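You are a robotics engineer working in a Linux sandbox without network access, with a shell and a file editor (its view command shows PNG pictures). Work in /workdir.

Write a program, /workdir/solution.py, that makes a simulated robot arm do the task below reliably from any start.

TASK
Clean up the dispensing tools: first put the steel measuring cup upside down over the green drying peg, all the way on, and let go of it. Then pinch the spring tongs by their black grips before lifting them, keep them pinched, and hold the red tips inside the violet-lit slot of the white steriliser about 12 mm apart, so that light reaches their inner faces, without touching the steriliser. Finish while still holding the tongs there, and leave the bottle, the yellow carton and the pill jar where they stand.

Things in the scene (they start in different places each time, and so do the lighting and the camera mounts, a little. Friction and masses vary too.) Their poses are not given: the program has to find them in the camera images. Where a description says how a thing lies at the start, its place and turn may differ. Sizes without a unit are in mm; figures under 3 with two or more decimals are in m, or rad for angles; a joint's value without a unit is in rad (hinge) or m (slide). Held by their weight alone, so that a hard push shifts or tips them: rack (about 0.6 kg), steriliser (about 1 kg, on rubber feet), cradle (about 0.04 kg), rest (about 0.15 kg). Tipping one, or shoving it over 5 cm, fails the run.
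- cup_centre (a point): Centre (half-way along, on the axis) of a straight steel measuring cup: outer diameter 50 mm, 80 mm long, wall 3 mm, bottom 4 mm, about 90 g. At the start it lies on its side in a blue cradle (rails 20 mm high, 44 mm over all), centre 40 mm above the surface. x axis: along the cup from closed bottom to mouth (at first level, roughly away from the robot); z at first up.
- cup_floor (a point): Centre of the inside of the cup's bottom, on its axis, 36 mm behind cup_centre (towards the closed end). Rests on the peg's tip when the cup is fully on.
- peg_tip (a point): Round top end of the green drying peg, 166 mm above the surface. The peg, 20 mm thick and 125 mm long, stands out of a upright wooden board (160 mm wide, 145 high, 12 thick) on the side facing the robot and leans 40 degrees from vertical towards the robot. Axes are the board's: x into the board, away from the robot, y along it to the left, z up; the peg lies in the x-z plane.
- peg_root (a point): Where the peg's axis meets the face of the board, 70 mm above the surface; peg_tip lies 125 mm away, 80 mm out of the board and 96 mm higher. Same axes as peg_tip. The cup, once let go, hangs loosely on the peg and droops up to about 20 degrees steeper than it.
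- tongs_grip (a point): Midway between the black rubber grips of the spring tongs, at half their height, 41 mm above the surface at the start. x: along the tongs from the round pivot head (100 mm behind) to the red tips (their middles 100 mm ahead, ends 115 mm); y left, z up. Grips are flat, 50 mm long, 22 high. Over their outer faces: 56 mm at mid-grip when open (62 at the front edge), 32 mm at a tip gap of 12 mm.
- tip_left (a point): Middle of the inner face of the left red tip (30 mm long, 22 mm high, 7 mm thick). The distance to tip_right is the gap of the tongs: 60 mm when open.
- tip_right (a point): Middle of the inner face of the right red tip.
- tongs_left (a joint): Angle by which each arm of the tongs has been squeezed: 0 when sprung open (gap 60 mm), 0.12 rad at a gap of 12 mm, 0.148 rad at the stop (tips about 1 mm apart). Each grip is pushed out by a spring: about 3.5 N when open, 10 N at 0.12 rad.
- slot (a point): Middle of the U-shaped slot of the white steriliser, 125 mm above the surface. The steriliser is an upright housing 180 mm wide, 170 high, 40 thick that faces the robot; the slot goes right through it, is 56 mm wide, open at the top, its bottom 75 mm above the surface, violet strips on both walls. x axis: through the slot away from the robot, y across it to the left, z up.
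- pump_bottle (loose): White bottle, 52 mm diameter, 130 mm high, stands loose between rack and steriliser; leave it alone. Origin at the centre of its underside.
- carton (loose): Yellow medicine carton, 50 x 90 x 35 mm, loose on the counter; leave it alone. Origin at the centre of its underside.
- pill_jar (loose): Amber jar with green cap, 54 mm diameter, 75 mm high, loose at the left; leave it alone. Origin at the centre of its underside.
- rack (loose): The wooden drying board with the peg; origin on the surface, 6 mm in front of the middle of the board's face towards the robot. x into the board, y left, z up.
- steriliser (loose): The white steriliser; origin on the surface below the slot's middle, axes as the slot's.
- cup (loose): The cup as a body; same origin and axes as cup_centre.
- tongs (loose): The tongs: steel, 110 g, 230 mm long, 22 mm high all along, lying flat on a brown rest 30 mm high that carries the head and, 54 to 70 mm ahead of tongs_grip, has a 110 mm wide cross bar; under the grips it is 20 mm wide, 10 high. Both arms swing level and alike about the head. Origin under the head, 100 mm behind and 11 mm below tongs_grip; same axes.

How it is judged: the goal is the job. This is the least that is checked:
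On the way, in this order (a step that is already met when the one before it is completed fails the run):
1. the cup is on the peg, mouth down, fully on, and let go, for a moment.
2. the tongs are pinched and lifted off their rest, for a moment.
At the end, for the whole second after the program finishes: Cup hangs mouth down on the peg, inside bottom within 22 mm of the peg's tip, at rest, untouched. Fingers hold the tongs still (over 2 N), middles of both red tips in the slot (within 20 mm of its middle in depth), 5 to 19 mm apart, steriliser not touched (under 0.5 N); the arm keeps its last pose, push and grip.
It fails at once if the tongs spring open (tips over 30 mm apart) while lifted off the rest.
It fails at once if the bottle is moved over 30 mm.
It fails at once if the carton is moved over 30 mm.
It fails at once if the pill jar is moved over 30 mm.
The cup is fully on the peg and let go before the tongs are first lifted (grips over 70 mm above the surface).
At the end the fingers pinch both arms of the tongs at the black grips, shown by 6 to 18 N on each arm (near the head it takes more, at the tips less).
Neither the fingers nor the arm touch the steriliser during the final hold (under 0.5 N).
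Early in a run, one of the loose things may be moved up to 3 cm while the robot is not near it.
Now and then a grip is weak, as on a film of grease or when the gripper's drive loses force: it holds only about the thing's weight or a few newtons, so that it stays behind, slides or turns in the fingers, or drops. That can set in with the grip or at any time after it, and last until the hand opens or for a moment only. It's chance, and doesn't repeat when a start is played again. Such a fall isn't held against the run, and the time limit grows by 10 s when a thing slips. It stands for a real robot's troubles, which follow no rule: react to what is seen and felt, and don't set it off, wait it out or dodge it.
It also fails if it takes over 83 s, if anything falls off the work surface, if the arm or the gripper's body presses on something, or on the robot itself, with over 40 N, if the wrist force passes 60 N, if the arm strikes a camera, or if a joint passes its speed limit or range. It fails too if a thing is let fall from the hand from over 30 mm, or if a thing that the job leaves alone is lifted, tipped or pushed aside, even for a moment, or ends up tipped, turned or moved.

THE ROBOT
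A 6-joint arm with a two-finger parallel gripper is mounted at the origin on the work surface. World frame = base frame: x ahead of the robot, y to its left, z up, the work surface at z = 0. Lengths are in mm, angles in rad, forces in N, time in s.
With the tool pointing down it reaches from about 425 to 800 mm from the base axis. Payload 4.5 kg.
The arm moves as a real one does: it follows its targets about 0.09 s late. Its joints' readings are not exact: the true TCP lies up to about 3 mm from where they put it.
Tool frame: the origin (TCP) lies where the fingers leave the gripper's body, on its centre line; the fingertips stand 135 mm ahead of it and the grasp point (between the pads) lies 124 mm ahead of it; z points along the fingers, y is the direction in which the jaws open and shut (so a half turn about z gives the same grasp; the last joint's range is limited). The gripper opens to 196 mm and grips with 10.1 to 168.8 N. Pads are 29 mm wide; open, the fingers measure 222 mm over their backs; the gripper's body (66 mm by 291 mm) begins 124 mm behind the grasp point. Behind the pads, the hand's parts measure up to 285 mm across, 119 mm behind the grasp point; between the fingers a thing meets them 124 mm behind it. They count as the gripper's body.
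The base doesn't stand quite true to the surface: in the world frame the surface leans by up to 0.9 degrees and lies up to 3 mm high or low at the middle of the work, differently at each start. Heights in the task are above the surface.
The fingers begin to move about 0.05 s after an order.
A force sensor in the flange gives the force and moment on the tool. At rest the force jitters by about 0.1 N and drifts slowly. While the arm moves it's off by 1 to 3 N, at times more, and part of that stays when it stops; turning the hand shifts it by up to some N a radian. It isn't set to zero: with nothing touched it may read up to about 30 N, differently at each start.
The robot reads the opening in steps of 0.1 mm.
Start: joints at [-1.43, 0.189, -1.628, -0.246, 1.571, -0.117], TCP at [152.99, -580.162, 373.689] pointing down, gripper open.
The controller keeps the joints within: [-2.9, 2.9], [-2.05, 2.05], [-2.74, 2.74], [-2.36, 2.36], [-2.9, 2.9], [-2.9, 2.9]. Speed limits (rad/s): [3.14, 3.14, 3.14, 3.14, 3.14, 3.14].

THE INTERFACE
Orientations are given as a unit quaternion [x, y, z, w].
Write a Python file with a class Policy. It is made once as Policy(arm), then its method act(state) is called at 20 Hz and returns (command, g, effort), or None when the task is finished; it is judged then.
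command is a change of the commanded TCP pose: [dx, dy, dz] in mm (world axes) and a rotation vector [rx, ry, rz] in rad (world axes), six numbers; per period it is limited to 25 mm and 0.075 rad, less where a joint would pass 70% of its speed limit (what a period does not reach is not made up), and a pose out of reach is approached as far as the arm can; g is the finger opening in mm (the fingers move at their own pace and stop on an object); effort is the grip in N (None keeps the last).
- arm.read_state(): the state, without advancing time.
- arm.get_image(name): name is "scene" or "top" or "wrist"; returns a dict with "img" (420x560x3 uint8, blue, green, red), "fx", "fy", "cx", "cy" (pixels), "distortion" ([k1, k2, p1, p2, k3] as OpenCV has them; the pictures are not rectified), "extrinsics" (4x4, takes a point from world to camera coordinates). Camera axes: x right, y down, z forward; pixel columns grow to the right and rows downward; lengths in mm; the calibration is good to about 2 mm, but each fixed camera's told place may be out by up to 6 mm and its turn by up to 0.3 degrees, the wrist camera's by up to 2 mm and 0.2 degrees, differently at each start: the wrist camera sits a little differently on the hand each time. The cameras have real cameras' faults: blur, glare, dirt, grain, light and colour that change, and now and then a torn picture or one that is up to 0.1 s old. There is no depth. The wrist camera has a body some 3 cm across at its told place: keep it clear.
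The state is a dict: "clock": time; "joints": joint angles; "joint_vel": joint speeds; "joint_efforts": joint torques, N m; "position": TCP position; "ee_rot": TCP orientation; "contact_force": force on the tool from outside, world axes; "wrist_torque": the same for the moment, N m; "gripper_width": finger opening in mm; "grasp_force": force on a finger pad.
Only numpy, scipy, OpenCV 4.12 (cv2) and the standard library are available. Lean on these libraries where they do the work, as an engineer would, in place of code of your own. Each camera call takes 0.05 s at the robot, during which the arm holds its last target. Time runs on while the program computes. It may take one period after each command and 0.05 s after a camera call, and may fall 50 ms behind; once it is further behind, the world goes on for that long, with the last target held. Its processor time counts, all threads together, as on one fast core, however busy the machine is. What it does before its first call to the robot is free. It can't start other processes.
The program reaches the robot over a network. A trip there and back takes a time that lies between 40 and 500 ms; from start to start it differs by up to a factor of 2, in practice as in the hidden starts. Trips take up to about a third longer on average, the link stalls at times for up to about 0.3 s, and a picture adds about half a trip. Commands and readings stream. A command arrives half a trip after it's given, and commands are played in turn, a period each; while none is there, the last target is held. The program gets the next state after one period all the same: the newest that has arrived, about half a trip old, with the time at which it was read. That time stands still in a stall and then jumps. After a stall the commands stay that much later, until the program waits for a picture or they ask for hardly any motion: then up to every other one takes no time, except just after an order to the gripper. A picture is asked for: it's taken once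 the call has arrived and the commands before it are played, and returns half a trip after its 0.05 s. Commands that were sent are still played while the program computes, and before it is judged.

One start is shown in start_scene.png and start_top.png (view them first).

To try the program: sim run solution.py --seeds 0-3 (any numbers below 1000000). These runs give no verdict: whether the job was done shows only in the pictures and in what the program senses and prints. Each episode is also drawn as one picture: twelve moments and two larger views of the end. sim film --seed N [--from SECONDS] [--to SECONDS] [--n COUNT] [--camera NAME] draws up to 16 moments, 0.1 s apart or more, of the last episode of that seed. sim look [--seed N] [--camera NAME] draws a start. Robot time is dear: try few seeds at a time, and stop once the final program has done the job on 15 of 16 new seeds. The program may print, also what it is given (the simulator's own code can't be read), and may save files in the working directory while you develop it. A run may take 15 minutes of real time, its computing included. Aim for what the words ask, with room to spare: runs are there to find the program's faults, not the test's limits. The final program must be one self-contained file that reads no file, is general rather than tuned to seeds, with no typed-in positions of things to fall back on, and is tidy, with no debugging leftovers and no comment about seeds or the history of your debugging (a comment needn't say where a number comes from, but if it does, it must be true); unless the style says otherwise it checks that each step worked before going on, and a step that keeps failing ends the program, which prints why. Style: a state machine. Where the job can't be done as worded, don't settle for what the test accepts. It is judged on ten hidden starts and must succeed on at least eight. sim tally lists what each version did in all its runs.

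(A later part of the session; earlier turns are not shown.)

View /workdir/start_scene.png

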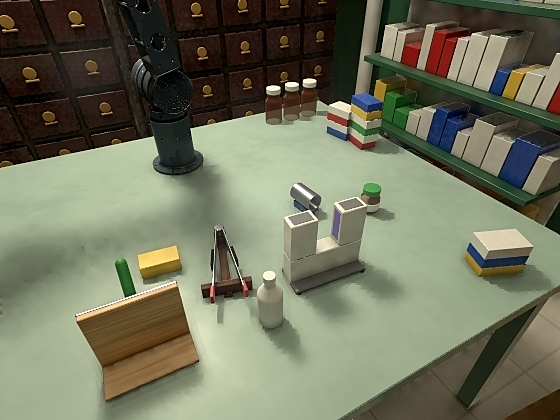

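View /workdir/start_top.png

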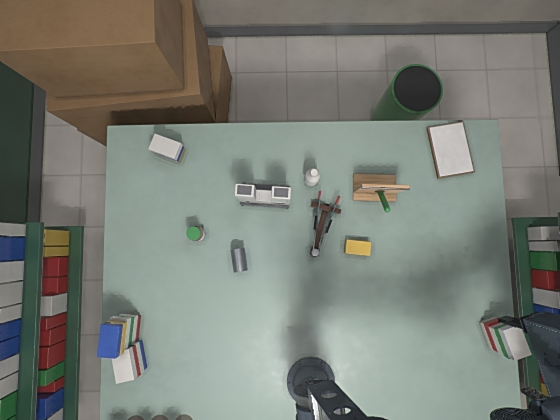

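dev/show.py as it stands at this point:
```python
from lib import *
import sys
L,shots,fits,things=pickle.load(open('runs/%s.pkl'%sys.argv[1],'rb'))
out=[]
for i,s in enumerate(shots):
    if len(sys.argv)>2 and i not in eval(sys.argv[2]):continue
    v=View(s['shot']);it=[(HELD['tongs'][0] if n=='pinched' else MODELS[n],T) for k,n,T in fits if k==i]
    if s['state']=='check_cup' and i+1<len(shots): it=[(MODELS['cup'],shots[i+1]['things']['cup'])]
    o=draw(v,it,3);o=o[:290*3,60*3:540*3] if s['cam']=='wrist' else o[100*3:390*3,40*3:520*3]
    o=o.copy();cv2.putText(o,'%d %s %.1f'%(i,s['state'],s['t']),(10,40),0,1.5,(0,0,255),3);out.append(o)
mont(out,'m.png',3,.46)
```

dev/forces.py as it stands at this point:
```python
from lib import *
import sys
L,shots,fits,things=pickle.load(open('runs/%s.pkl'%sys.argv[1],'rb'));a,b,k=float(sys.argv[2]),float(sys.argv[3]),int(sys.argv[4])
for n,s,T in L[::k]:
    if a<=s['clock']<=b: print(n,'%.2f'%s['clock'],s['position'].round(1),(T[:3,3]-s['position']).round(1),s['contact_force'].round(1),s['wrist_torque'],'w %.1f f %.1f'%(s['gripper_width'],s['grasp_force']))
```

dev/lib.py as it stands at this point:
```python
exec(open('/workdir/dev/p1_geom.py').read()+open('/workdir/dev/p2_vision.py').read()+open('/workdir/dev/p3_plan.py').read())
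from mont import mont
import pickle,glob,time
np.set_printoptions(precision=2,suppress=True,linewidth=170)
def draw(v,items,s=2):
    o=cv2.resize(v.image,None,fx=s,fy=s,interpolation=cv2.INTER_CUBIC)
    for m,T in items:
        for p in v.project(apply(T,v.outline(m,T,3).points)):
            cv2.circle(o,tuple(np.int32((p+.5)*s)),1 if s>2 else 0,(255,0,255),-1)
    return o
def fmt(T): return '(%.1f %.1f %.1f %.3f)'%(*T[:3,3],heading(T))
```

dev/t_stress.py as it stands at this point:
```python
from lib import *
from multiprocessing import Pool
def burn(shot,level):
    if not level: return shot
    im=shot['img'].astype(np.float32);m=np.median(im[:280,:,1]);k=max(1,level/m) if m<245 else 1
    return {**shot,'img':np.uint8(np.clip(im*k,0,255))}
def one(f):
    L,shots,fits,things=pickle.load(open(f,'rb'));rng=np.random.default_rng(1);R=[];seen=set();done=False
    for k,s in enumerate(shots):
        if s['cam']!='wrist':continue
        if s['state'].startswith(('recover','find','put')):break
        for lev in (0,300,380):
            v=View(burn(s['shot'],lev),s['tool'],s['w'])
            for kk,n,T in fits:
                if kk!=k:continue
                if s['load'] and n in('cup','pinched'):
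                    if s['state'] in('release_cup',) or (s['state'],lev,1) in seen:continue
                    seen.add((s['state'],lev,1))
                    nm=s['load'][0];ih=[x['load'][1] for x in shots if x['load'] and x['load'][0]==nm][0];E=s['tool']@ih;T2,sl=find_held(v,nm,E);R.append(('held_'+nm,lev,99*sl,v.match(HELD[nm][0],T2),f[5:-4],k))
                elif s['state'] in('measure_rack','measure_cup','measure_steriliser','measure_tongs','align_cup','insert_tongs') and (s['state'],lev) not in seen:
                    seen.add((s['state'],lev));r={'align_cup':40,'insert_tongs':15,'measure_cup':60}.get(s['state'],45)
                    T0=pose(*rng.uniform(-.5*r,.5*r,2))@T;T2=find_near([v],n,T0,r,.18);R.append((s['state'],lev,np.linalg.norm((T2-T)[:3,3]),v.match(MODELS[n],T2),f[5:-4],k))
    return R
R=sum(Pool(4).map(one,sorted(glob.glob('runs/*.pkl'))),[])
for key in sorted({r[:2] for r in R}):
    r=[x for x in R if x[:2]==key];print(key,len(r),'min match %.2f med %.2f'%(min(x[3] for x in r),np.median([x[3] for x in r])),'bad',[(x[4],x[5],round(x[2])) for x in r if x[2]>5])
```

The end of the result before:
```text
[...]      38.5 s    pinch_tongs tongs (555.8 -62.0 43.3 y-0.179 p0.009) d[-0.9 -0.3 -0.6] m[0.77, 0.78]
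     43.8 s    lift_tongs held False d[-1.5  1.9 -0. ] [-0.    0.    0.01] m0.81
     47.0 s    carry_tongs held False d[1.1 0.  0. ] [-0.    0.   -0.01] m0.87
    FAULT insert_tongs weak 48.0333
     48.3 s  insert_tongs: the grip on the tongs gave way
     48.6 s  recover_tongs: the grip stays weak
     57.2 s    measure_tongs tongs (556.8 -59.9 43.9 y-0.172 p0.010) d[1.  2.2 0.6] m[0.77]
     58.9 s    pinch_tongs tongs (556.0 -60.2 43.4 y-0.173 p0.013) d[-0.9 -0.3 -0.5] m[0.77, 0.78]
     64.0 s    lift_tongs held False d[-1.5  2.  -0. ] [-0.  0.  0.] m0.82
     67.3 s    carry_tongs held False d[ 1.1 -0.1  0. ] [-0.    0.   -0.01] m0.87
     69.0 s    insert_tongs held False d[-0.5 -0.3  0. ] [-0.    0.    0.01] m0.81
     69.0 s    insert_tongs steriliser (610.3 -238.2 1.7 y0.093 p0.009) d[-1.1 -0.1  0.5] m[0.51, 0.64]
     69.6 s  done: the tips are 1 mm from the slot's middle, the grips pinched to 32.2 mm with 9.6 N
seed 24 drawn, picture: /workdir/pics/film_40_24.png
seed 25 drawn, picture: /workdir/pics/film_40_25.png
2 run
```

```bash
cd /workdir/dev; python3 show.py 2332 "range(6,10)"; python3 forces.py 2332 18.5 27 3 | cut -c1-120
cat > t_rel.py <<'E'
from lib import *
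from multiprocessing import Pool
exec(open('t_stress.py').read().split('def one')[0])
def one(f):
    L,shots,fits,things=pickle.load(open(f,'rb'));o=f[5:-4].ljust(6);out=[]
    for s in [s for s in shots if s['state'] in('release_cup','check_cup') and not s['load']][:1]:
        for lev in (0,300,380):
            v=View(burn(s['shot'],lev),s['tool'],s['w']);rack=s['things']['rack'];peg=rack@PEG_TIP;v.hide(apply(rack,BOARD_TOP))
            dr=[peg @ pose(ry=d) @ pose(x=CUP_FLOOR) for d in np.arange(0, 0.5, 0.1)];r=[]
            for lo,hi in((-4,10),(13,35)):
                sh=np.array([g for g in grid(36,5,12,2) if lo<=-g[0]<=hi])
                c=refine([v],CUP_SILHOUETTE,search([v],CUP_SILHOUETTE,dr,sh@peg[:3,:3].T)[0],[2,3,3,.01,.06,.06]);r+=[-apply(inv(peg)@c,(-36,0,0))[0],v.evidence(CUP_SILHOUETTE,c),v.match(CUP_SILHOUETTE,c)]
            o+=' | peg %.2f on %3.0f %.2f %.2f short %3.0f %.2f %.2f'%(v.match(MODELS['peg'],rack),*r)
    return o
for o in Pool(4).map(one,sorted(glob.glob('runs/*.pkl'))):
    if len(o)>9:print(o)
E
OMP_NUM_THREADS=1 python3 t_rel.py
```

View /workdir/dev/m.png

```text
seat_cup 18.57 [ 696.  -140.4  267.2] [ 4.5  0.8 -6.1] [-0.4 -5.1  5.3] [ 0.82 -0.9   0.11] w 49.9 f 22.0
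seat_cup 18.73 [ 699.3 -140.   263.2] [ 4.5  0.8 -6.1] [ 0.  -5.6  4.8] [ 0.82 -0.89  0.11] w 49.9 f 22.0
seat_cup 18.88 [ 702.7 -139.6  259.2] [ 4.5  0.8 -6.1] [-0.5 -6.   5.1] [ 0.82 -0.9   0.11] w 49.9 f 22.0
seat_cup 19.02 [ 706.1 -139.2  255.2] [ 4.5  0.8 -6.1] [-1.1 -5.7  4.9] [ 0.82 -0.89  0.11] w 49.9 f 22.0
seat_cup 19.17 [ 709.3 -138.8  251.5] [ 4.7  0.8 -6.3] [-0.6 -5.9  5.1] [ 0.82 -0.9   0.11] w 49.9 f 22.0
seat_cup 19.32 [ 712.8 -138.4  247.3] [ 4.3  0.7 -5.9] [-0.9 -5.9  4.9] [ 0.82 -0.89  0.12] w 49.9 f 22.0
seat_cup 19.47 [ 716.  -138.1  243.6] [ 2.4  0.5 -3.7] [-0.7 -5.2  4.8] [ 0.82 -0.9   0.1 ] w 49.9 f 22.0
seat_cup 19.62 [ 718.2 -137.8  240.9] [ 0.2  0.3 -1.1] [-0.3 -5.3  4.7] [ 0.84 -0.92  0.1 ] w 49.9 f 22.0
release_cup 19.94 [ 718.6 -137.7  240.6] [-0.2  0.2 -0.8] [-0.7 -5.7  4.4] [ 0.89 -0.98  0.11] w 49.9 f 22.0
release_cup 20.09 [ 718.6 -137.7  240.7] [-0.2  0.2 -0.9] [ 0.2 -5.3  6.4] [ 0.81 -0.99  0.15] w 54.7 f 0.0
release_cup 20.24 [ 718.7 -137.7  240.8] [-0.3  0.2 -1. ] [ 0.2 -5.2  6.4] [ 0.82 -0.99  0.15] w 84.7 f 0.0
release_cup 20.39 [ 718.6 -137.7  240.8] [-0.2  0.2 -1. ] [ 0.4 -5.4  6.2] [ 0.81 -0.99  0.15] w 99.3 f 0.0
release_cup 20.54 [ 718.6 -137.7  240.8] [-0.2  0.2 -1. ] [ 0.1 -5.5  6.2] [ 0.81 -1.    0.15] w 99.9 f 0.0
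release_cup 20.69 [ 718.6 -137.7  240.8] [-0.1  0.3 -0.5] [ 0.3 -5.4  6.2] [ 0.82 -1.    0.14] w 100.0 f 0.0
release_cup 20.83 [ 718.5 -137.7  240.7] [ 3.1  3.8 14.4] [ 0.5 -5.5  5.5] [ 0.84 -1.03  0.15] w 100.0 f 0.0
release_cup 20.99 [ 720.  -135.7  249.3] [ 7.5  8.9 34.8] [ 0.7 -6.1  3.8] [ 0.85 -1.09  0.16] w 100.0 f 0.0
release_cup 21.12 [ 724.8 -130.5  271.5] [ 6.4  8.2 30.9] [-0.1 -4.8  6. ] [ 0.81 -1.03  0.15] w 100.0 f 0.0
release_cup 21.12 [ 724.8 -130.5  271.5] [ 7.1  9.  34.4] [-0.1 -4.8  6. ] [ 0.81 -1.03  0.15] w 100.0 f 0.0
release_cup 21.44 [ 730.3 -123.5  299.1] [1.6 2.1 6.9] [-0.2 -5.4  3.9] [ 0.86 -1.06  0.14] w 100.0 f 0.0
release_cup 21.59 [ 731.4 -122.2  304.9] [0.5 0.8 1.1] [ 0.7 -4.7  6.6] [ 0.79 -0.98  0.14] w 100.0 f 0.0
release_cup 21.74 [ 731.9 -121.8  306.5] [ 0.   0.3 -0.5] [ 0.2 -5.2  5.8] [ 0.81 -1.    0.15] w 100.0 f 0.0
regrip_cup 22.05 [ 731.9 -121.7  306.6] [-0.1  0.2 -0.9] [ 0.2 -5.5  5.8] [ 0.82 -1.01  0.16] w 100.0 f 0.0
regrip_cup 22.20 [ 731.9 -121.7  306.4] [-1.3 -0.6 -2.6] [ 0.4 -4.8  7. ] [ 0.78 -0.97  0.15] w 100.0 f 0.0
regrip_cup 22.35 [ 731.1 -121.6  304. ] [-2.6 -2.  -3.6] [ 0.8 -4.7  6.2] [ 0.84 -1.01  0.14] w 100.0 f 0.0
regrip_cup 22.50 [ 729.2 -122.6  301.6] [-3.2 -2.4 -5. ] [ 0.4 -4.7  6.3] [ 0.81 -0.98  0.14] w 100.0 f 0.0
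regrip_cup 22.65 [ 726.9 -124.1  298.1] [-3.5 -2.5 -5.7] [ 0.7 -4.3  6. ] [ 0.81 -0.99  0.14] w 100.0 f 0.0
regrip_cup 22.80 [ 724.3 -125.7  294. ] [-3.8 -2.7 -6.2] [ 0.3 -5.1  6.2] [ 0.8  -1.    0.13] w 100.0 f 0.0
regrip_cup 22.95 [ 721.5 -127.4  289.5] [-4.1 -2.9 -6.7] [ 0.8 -5.4  6.8] [ 0.81 -0.98  0.14] w 100.0 f 0.0
regrip_cup 23.10 [ 718.4 -129.3  284.7] [-4.4 -3.1 -7.2] [ 0.9 -4.9  6.3] [ 0.81 -0.99  0.14] w 100.0 f 0.0
regrip_cup 23.24 [ 715.3 -131.1  279.7] [-4.9 -3.4 -8.1] [ 0.7 -5.   6.4] [ 0.81 -0.99  0.14] w 100.0 f 0.0
regrip_cup 23.40 [ 711.5 -133.4  273.7] [-5.1 -3.5 -8.3] [-0.  -5.2  6.1] [ 0.81 -0.99  0.14] w 100.0 f 0.0
regrip_cup 23.55 [ 707.7 -135.7  267.7] [-4.6 -3.2 -7.6] [ 0.  -4.8  5.7] [ 0.81 -1.    0.14] w 100.0 f 0.0
regrip_cup 23.70 [ 704.2 -138.1  262.2] [-1.9 -1.3 -3.4] [ 1.1 -4.8  5.6] [ 0.8  -0.98  0.14] w 100.0 f 0.0
regrip_cup 23.85 [ 702.4 -139.4  259.6] [-0.1 -0.  -0.8] [ 0.5 -5.1  6. ] [ 0.81 -0.98  0.14] w 100.0 f 0.0
regrip_cup 24.00 [ 702.4 -139.6  259.7] [-0.1  0.1 -0.8] [ 0.4 -4.8  6.1] [ 0.81 -0.99  0.15] w 100.0 f 0.0
regrip_cup 24.15 [ 702.4 -139.6  259.7] [-0.1  0.2 -0.8] [ 0.6 -5.   6.3] [ 0.81 -0.99  0.14] w 89.5 f 0.0
regrip_cup 24.30 [ 702.3 -139.6  259.6] [-0.   0.2 -0.8] [ 0.8 -4.8  6.1] [ 0.81 -1.    0.14] w 57.9 f 0.0
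regrip_cup 24.44 [ 702.3 -139.7  259.6] [-0.   0.2 -0.8] [ 0.1 -4.6  6.2] [ 0.84 -0.88  0.09] w 50.0 f 22.0
regrip_cup 24.60 [ 702.3 -139.7  259.6] [ 0.2  0.3 -1. ] [ 0.  -4.7  6.1] [ 0.84 -0.88  0.08] w 50.0 f 22.0
regrip_cup 24.74 [ 702.3 -139.7  259.6] [ 2.2  0.5 -3.4] [ 0.3 -4.6  6.3] [ 0.84 -0.88  0.08] w 50.0 f 22.0
regrip_cup 24.90 [ 703.3 -139.9  259.2] [ 4.3  1.2 -6.7] [-2.4 -4.5 12.5] [ 0.4   0.36 -0.11] w 50.0 f 22.0
regrip_cup 25.05 [ 706.6 -140.7  257.5] [-0.5  1.5 -2.5] [-4.3 -5.3 22.5] [-0.49  2.08 -0.27] w 50.0 f 22.1
regrip_cup 25.19 [ 707.3 -140.9  257. ] [-3.8  1.   1.9] [-1.4 -6.6 17.3] [-0.39  0.85  0.13] w 50.2 f 22.1
regrip_cup 25.35 [ 704.5 -140.1  258.4] [-1.2  0.1  0.8] [ 1.5 -5.6  5.2] [ 0.78 -1.2   0.26] w 50.0 f 22.0
release_cup 25.45 [ 703.6 -140.2  259.6] [-0.4  0.2 -0.5] [ 1.4 -6.   5.9] [ 0.75 -1.22  0.28] w 50.0 f 22.0
release_cup 25.60 [ 703.4 -140.2  259.7] [-0.1  0.2 -0.6] [ 1.6 -5.7  5.9] [ 0.73 -1.22  0.28] w 50.0 f 22.0
release_cup 25.75 [ 703.3 -140.1  259.7] [-0.1  0.2 -0.6] [ 0.5 -5.1  6.3] [ 0.82 -0.98  0.14] w 70.6 f 0.0
release_cup 25.90 [ 703.3 -140.1  259.8] [-0.1  0.2 -0.7] [ 0.5 -5.5  6.5] [ 0.82 -0.98  0.15] w 97.2 f 0.0
release_cup 26.05 [ 703.3 -140.1  259.9] [-0.1  0.2 -0.7] [ 0.4 -5.5  6.5] [ 0.81 -0.99  0.15] w 99.9 f 0.0
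release_cup 26.20 [ 703.3 -140.1  259.9] [-0.1  0.2 -0.8] [ 0.5 -5.5  6.4] [ 0.81 -0.98  0.15] w 100.0 f 0.0
release_cup 26.34 [ 703.3 -140.1  259.9] [1.4 2.  6.4] [ 0.6 -5.3  6. ] [ 0.81 -0.98  0.15] w 100.0 f 0.0
release_cup 26.50 [ 703.4 -139.8  263.1] [ 6.8  8.1 29.9] [-0.5 -5.3  3.6] [ 0.82 -1.03  0.15] w 100.0 f 0.0
release_cup 26.65 [ 707.7 -135.3  284.4] [ 7.2  9.5 32.7] [-0.4 -4.6  5.8] [ 0.83 -1.02  0.16] w 100.0 f 0.0
release_cup 26.80 [ 713.5 -128.8  312.1] [ 3.1  4.9 13. ] [ 1.5 -4.7  7.5] [ 0.79 -0.96  0.14] w 100.0 f 0.0
release_cup 26.94 [ 716.  -125.4  325.6] [ 0.6  1.6 -0.3] [ 0.4 -4.9  7.6] [ 0.81 -0.95  0.12] w 100.0 f 0.0
1018   | peg -0.19 on  -1 0.68 0.89 short  14 0.46 0.46 | peg -0.17 on  -3 0.73 0.96 short  14 0.52 0.52 | peg -0.26 on  -1 0.73 0.94 short  14 0.52 0.52
13411  | peg -0.06 on  -3 0.45 0.72 short  16 0.39 0.74 | peg 0.07 on  -5 0.22 0.36 short  24 0.14 0.21 | peg 0.03 on  -2 0.17 0.28 short  30 0.12 0.20
14177  | peg -0.12 on  -0 0.72 0.96 short  14 0.51 0.64 | peg -0.18 on  -0 0.73 0.98 short  14 0.52 0.66 | peg -0.20 on  -2 0.70 0.94 short  14 0.52 0.66
15768  | peg -0.15 on  -2 0.44 0.69 short  22 0.34 0.63 | peg -0.32 on  -0 0.24 0.38 short  22 0.21 0.31 | peg -0.06 on  -2 0.27 0.42 short  23 0.22 0.33
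1790   | peg -0.16 on  -0 0.72 0.96 short  14 0.50 0.64 | peg -0.22 on  -1 0.71 0.95 short  14 0.50 0.64 | peg -0.27 on  -1 0.57 0.76 short  14 0.40 0.51
2332   | peg -0.06 on   2 0.32 0.38 short  25 0.40 0.40 | peg -0.06 on   2 0.32 0.38 short  25 0.40 0.40 | peg -0.06 on   2 0.32 0.38 short  25 0.40 0.40
250    | peg -0.13 on  -4 0.69 0.87 short  16 0.44 0.56 | peg -0.21 on  -4 0.67 0.86 short  20 0.42 0.58 | peg -0.28 on  -5 0.39 0.50 short  16 0.40 0.53
2744   | peg 0.04 on  -0 0.48 0.69 short  15 0.43 0.72 | peg -0.05 on  -0 0.26 0.38 short  15 0.24 0.41 | peg -0.03 on   8 0.04 0.05 short  17 0.03 0.05
3043   | peg -0.09 on  -2 0.53 0.77 short  16 0.45 0.64 | peg -0.26 on  -0 0.31 0.45 short  20 0.27 0.37 | peg -0.01 on  -0 0.20 0.29 short  14 0.18 0.28
3370   | peg -0.27 on  -1 0.53 0.69 short  15 0.31 0.41 | peg -0.20 on  -1 0.63 0.81 short  15 0.40 0.52 | peg -0.42 on  -1 0.66 0.85 short  14 0.43 0.56
4053   | peg -0.24 on  -1 0.51 0.81 short  20 0.41 0.79 | peg -0.04 on  -0 0.37 0.59 short  20 0.30 0.57 | peg -0.00 on  -2 0.25 0.39 short  20 0.20 0.40
4948   | peg 0.00 on  -1 0.65 0.82 short  16 0.44 0.58 | peg -0.07 on  -3 0.54 0.68 short  14 0.40 0.53 | peg 0.05 on  -4 0.43 0.54 short  14 0.36 0.48
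5108   | peg -0.10 on  -2 0.61 0.91 short  26 0.39 0.57 | peg -0.07 on  -4 0.47 0.70 short  18 0.38 0.52 | peg -0.02 on  -4 0.27 0.41 short  18 0.25 0.35
5186   | peg -0.30 on  -2 0.73 0.88 short  12 0.47 0.47 | peg -0.06 on  -2 0.80 0.96 short  12 0.52 0.52 | peg -0.01 on  -2 0.73 0.88 short  14 0.47 0.47
5688   | peg -0.23 on  -2 0.63 0.88 short  14 0.46 0.60 | peg -0.08 on  -2 0.64 0.89 short  14 0.48 0.62 | peg 0.07 on  -2 0.62 0.86 short  14 0.48 0.62
6267   | peg -0.13 on  -1 0.63 0.81 short  14 0.39 0.51 | peg -0.17 on  -1 0.60 0.77 short  14 0.41 0.54 | peg -0.13 on  -1 0.38 0.49 short  14 0.30 0.39
6274   | peg -0.24 on  -2 0.67 0.90 short  14 0.50 0.65 | peg -0.24 on  -2 0.67 0.90 short  14 0.50 0.65 | peg -0.24 on  -2 0.67 0.90 short  14 0.50 0.65
6713   | peg -0.06 on  -0 0.72 0.97 short  14 0.52 0.69 | peg -0.07 on  -0 0.70 0.95 short  13 0.52 0.69 | peg -0.06 on  -1 0.55 0.75 short  13 0.44 0.59
6910   | peg -0.02 on   0 0.76 0.97 short  14 0.51 0.67 | peg -0.06 on  -0 0.74 0.95 short  14 0.49 0.65 | peg -0.06 on  -0 0.57 0.73 short  14 0.38 0.50
7759   | peg -0.23 on   0 0.73 0.91 short  14 0.51 0.68 | peg -0.24 on   0 0.71 0.90 short  14 0.52 0.69 | peg -0.12 on   0 0.70 0.88 short  14 0.51 0.68
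7779   | peg 0.02 on  -0 0.60 0.85 short  14 0.49 0.84 | peg 0.16 on  -0 0.56 0.82 short  14 0.49 0.80 | peg 0.11 on  -0 0.52 0.76 short  18 0.47 0.62
```

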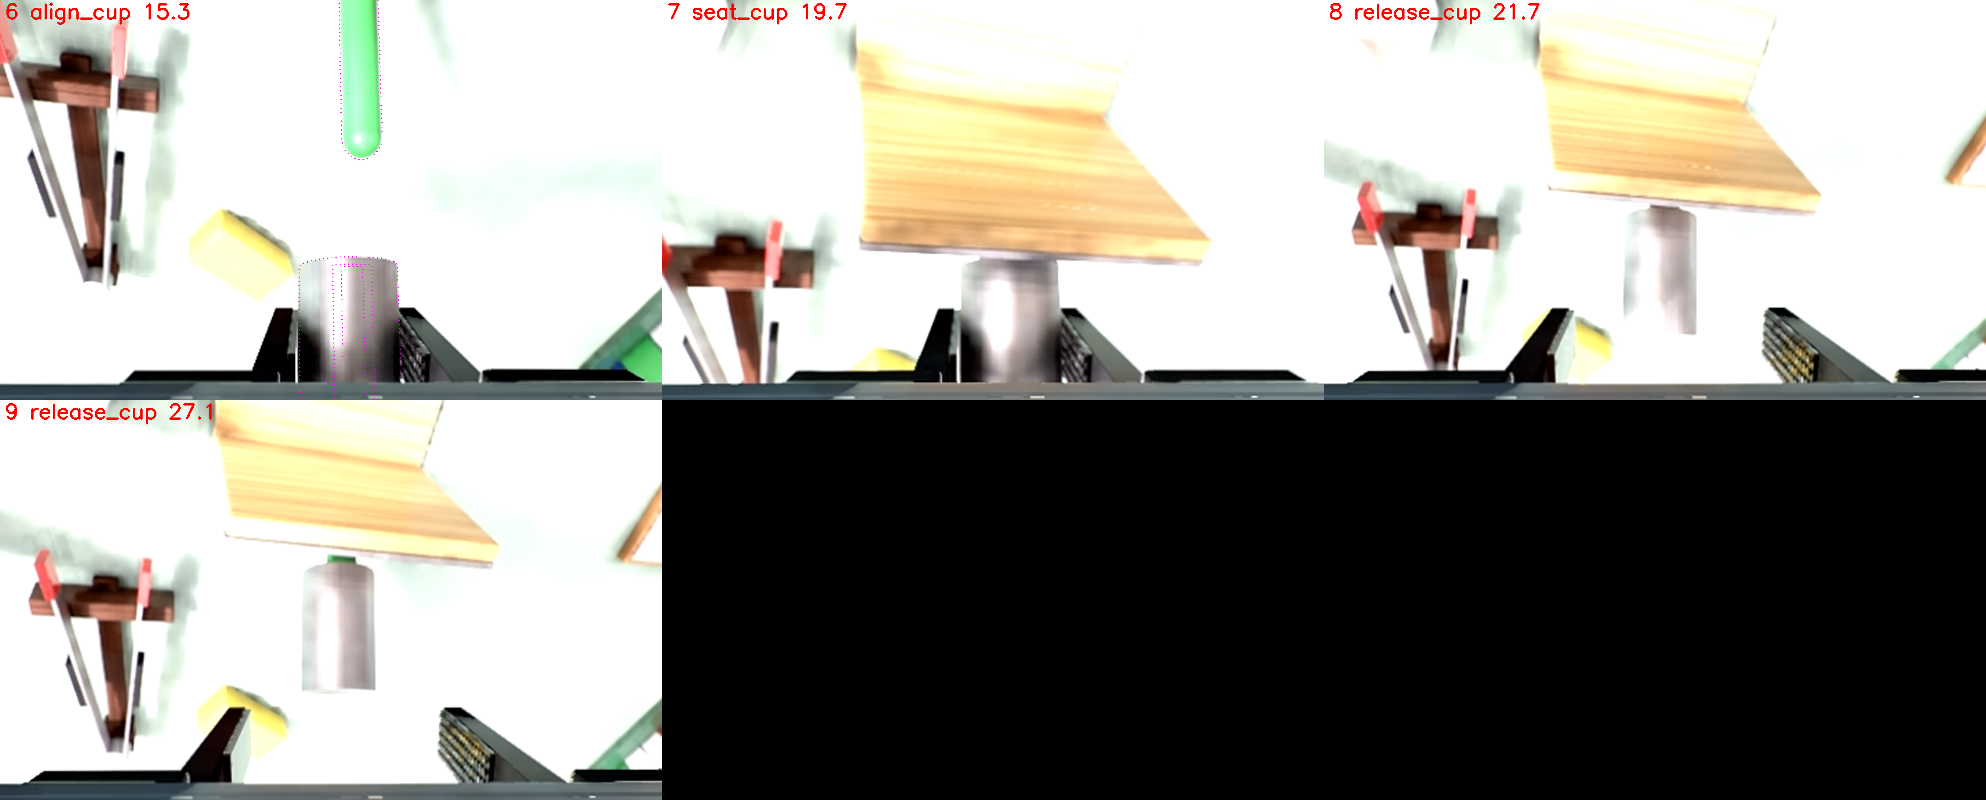

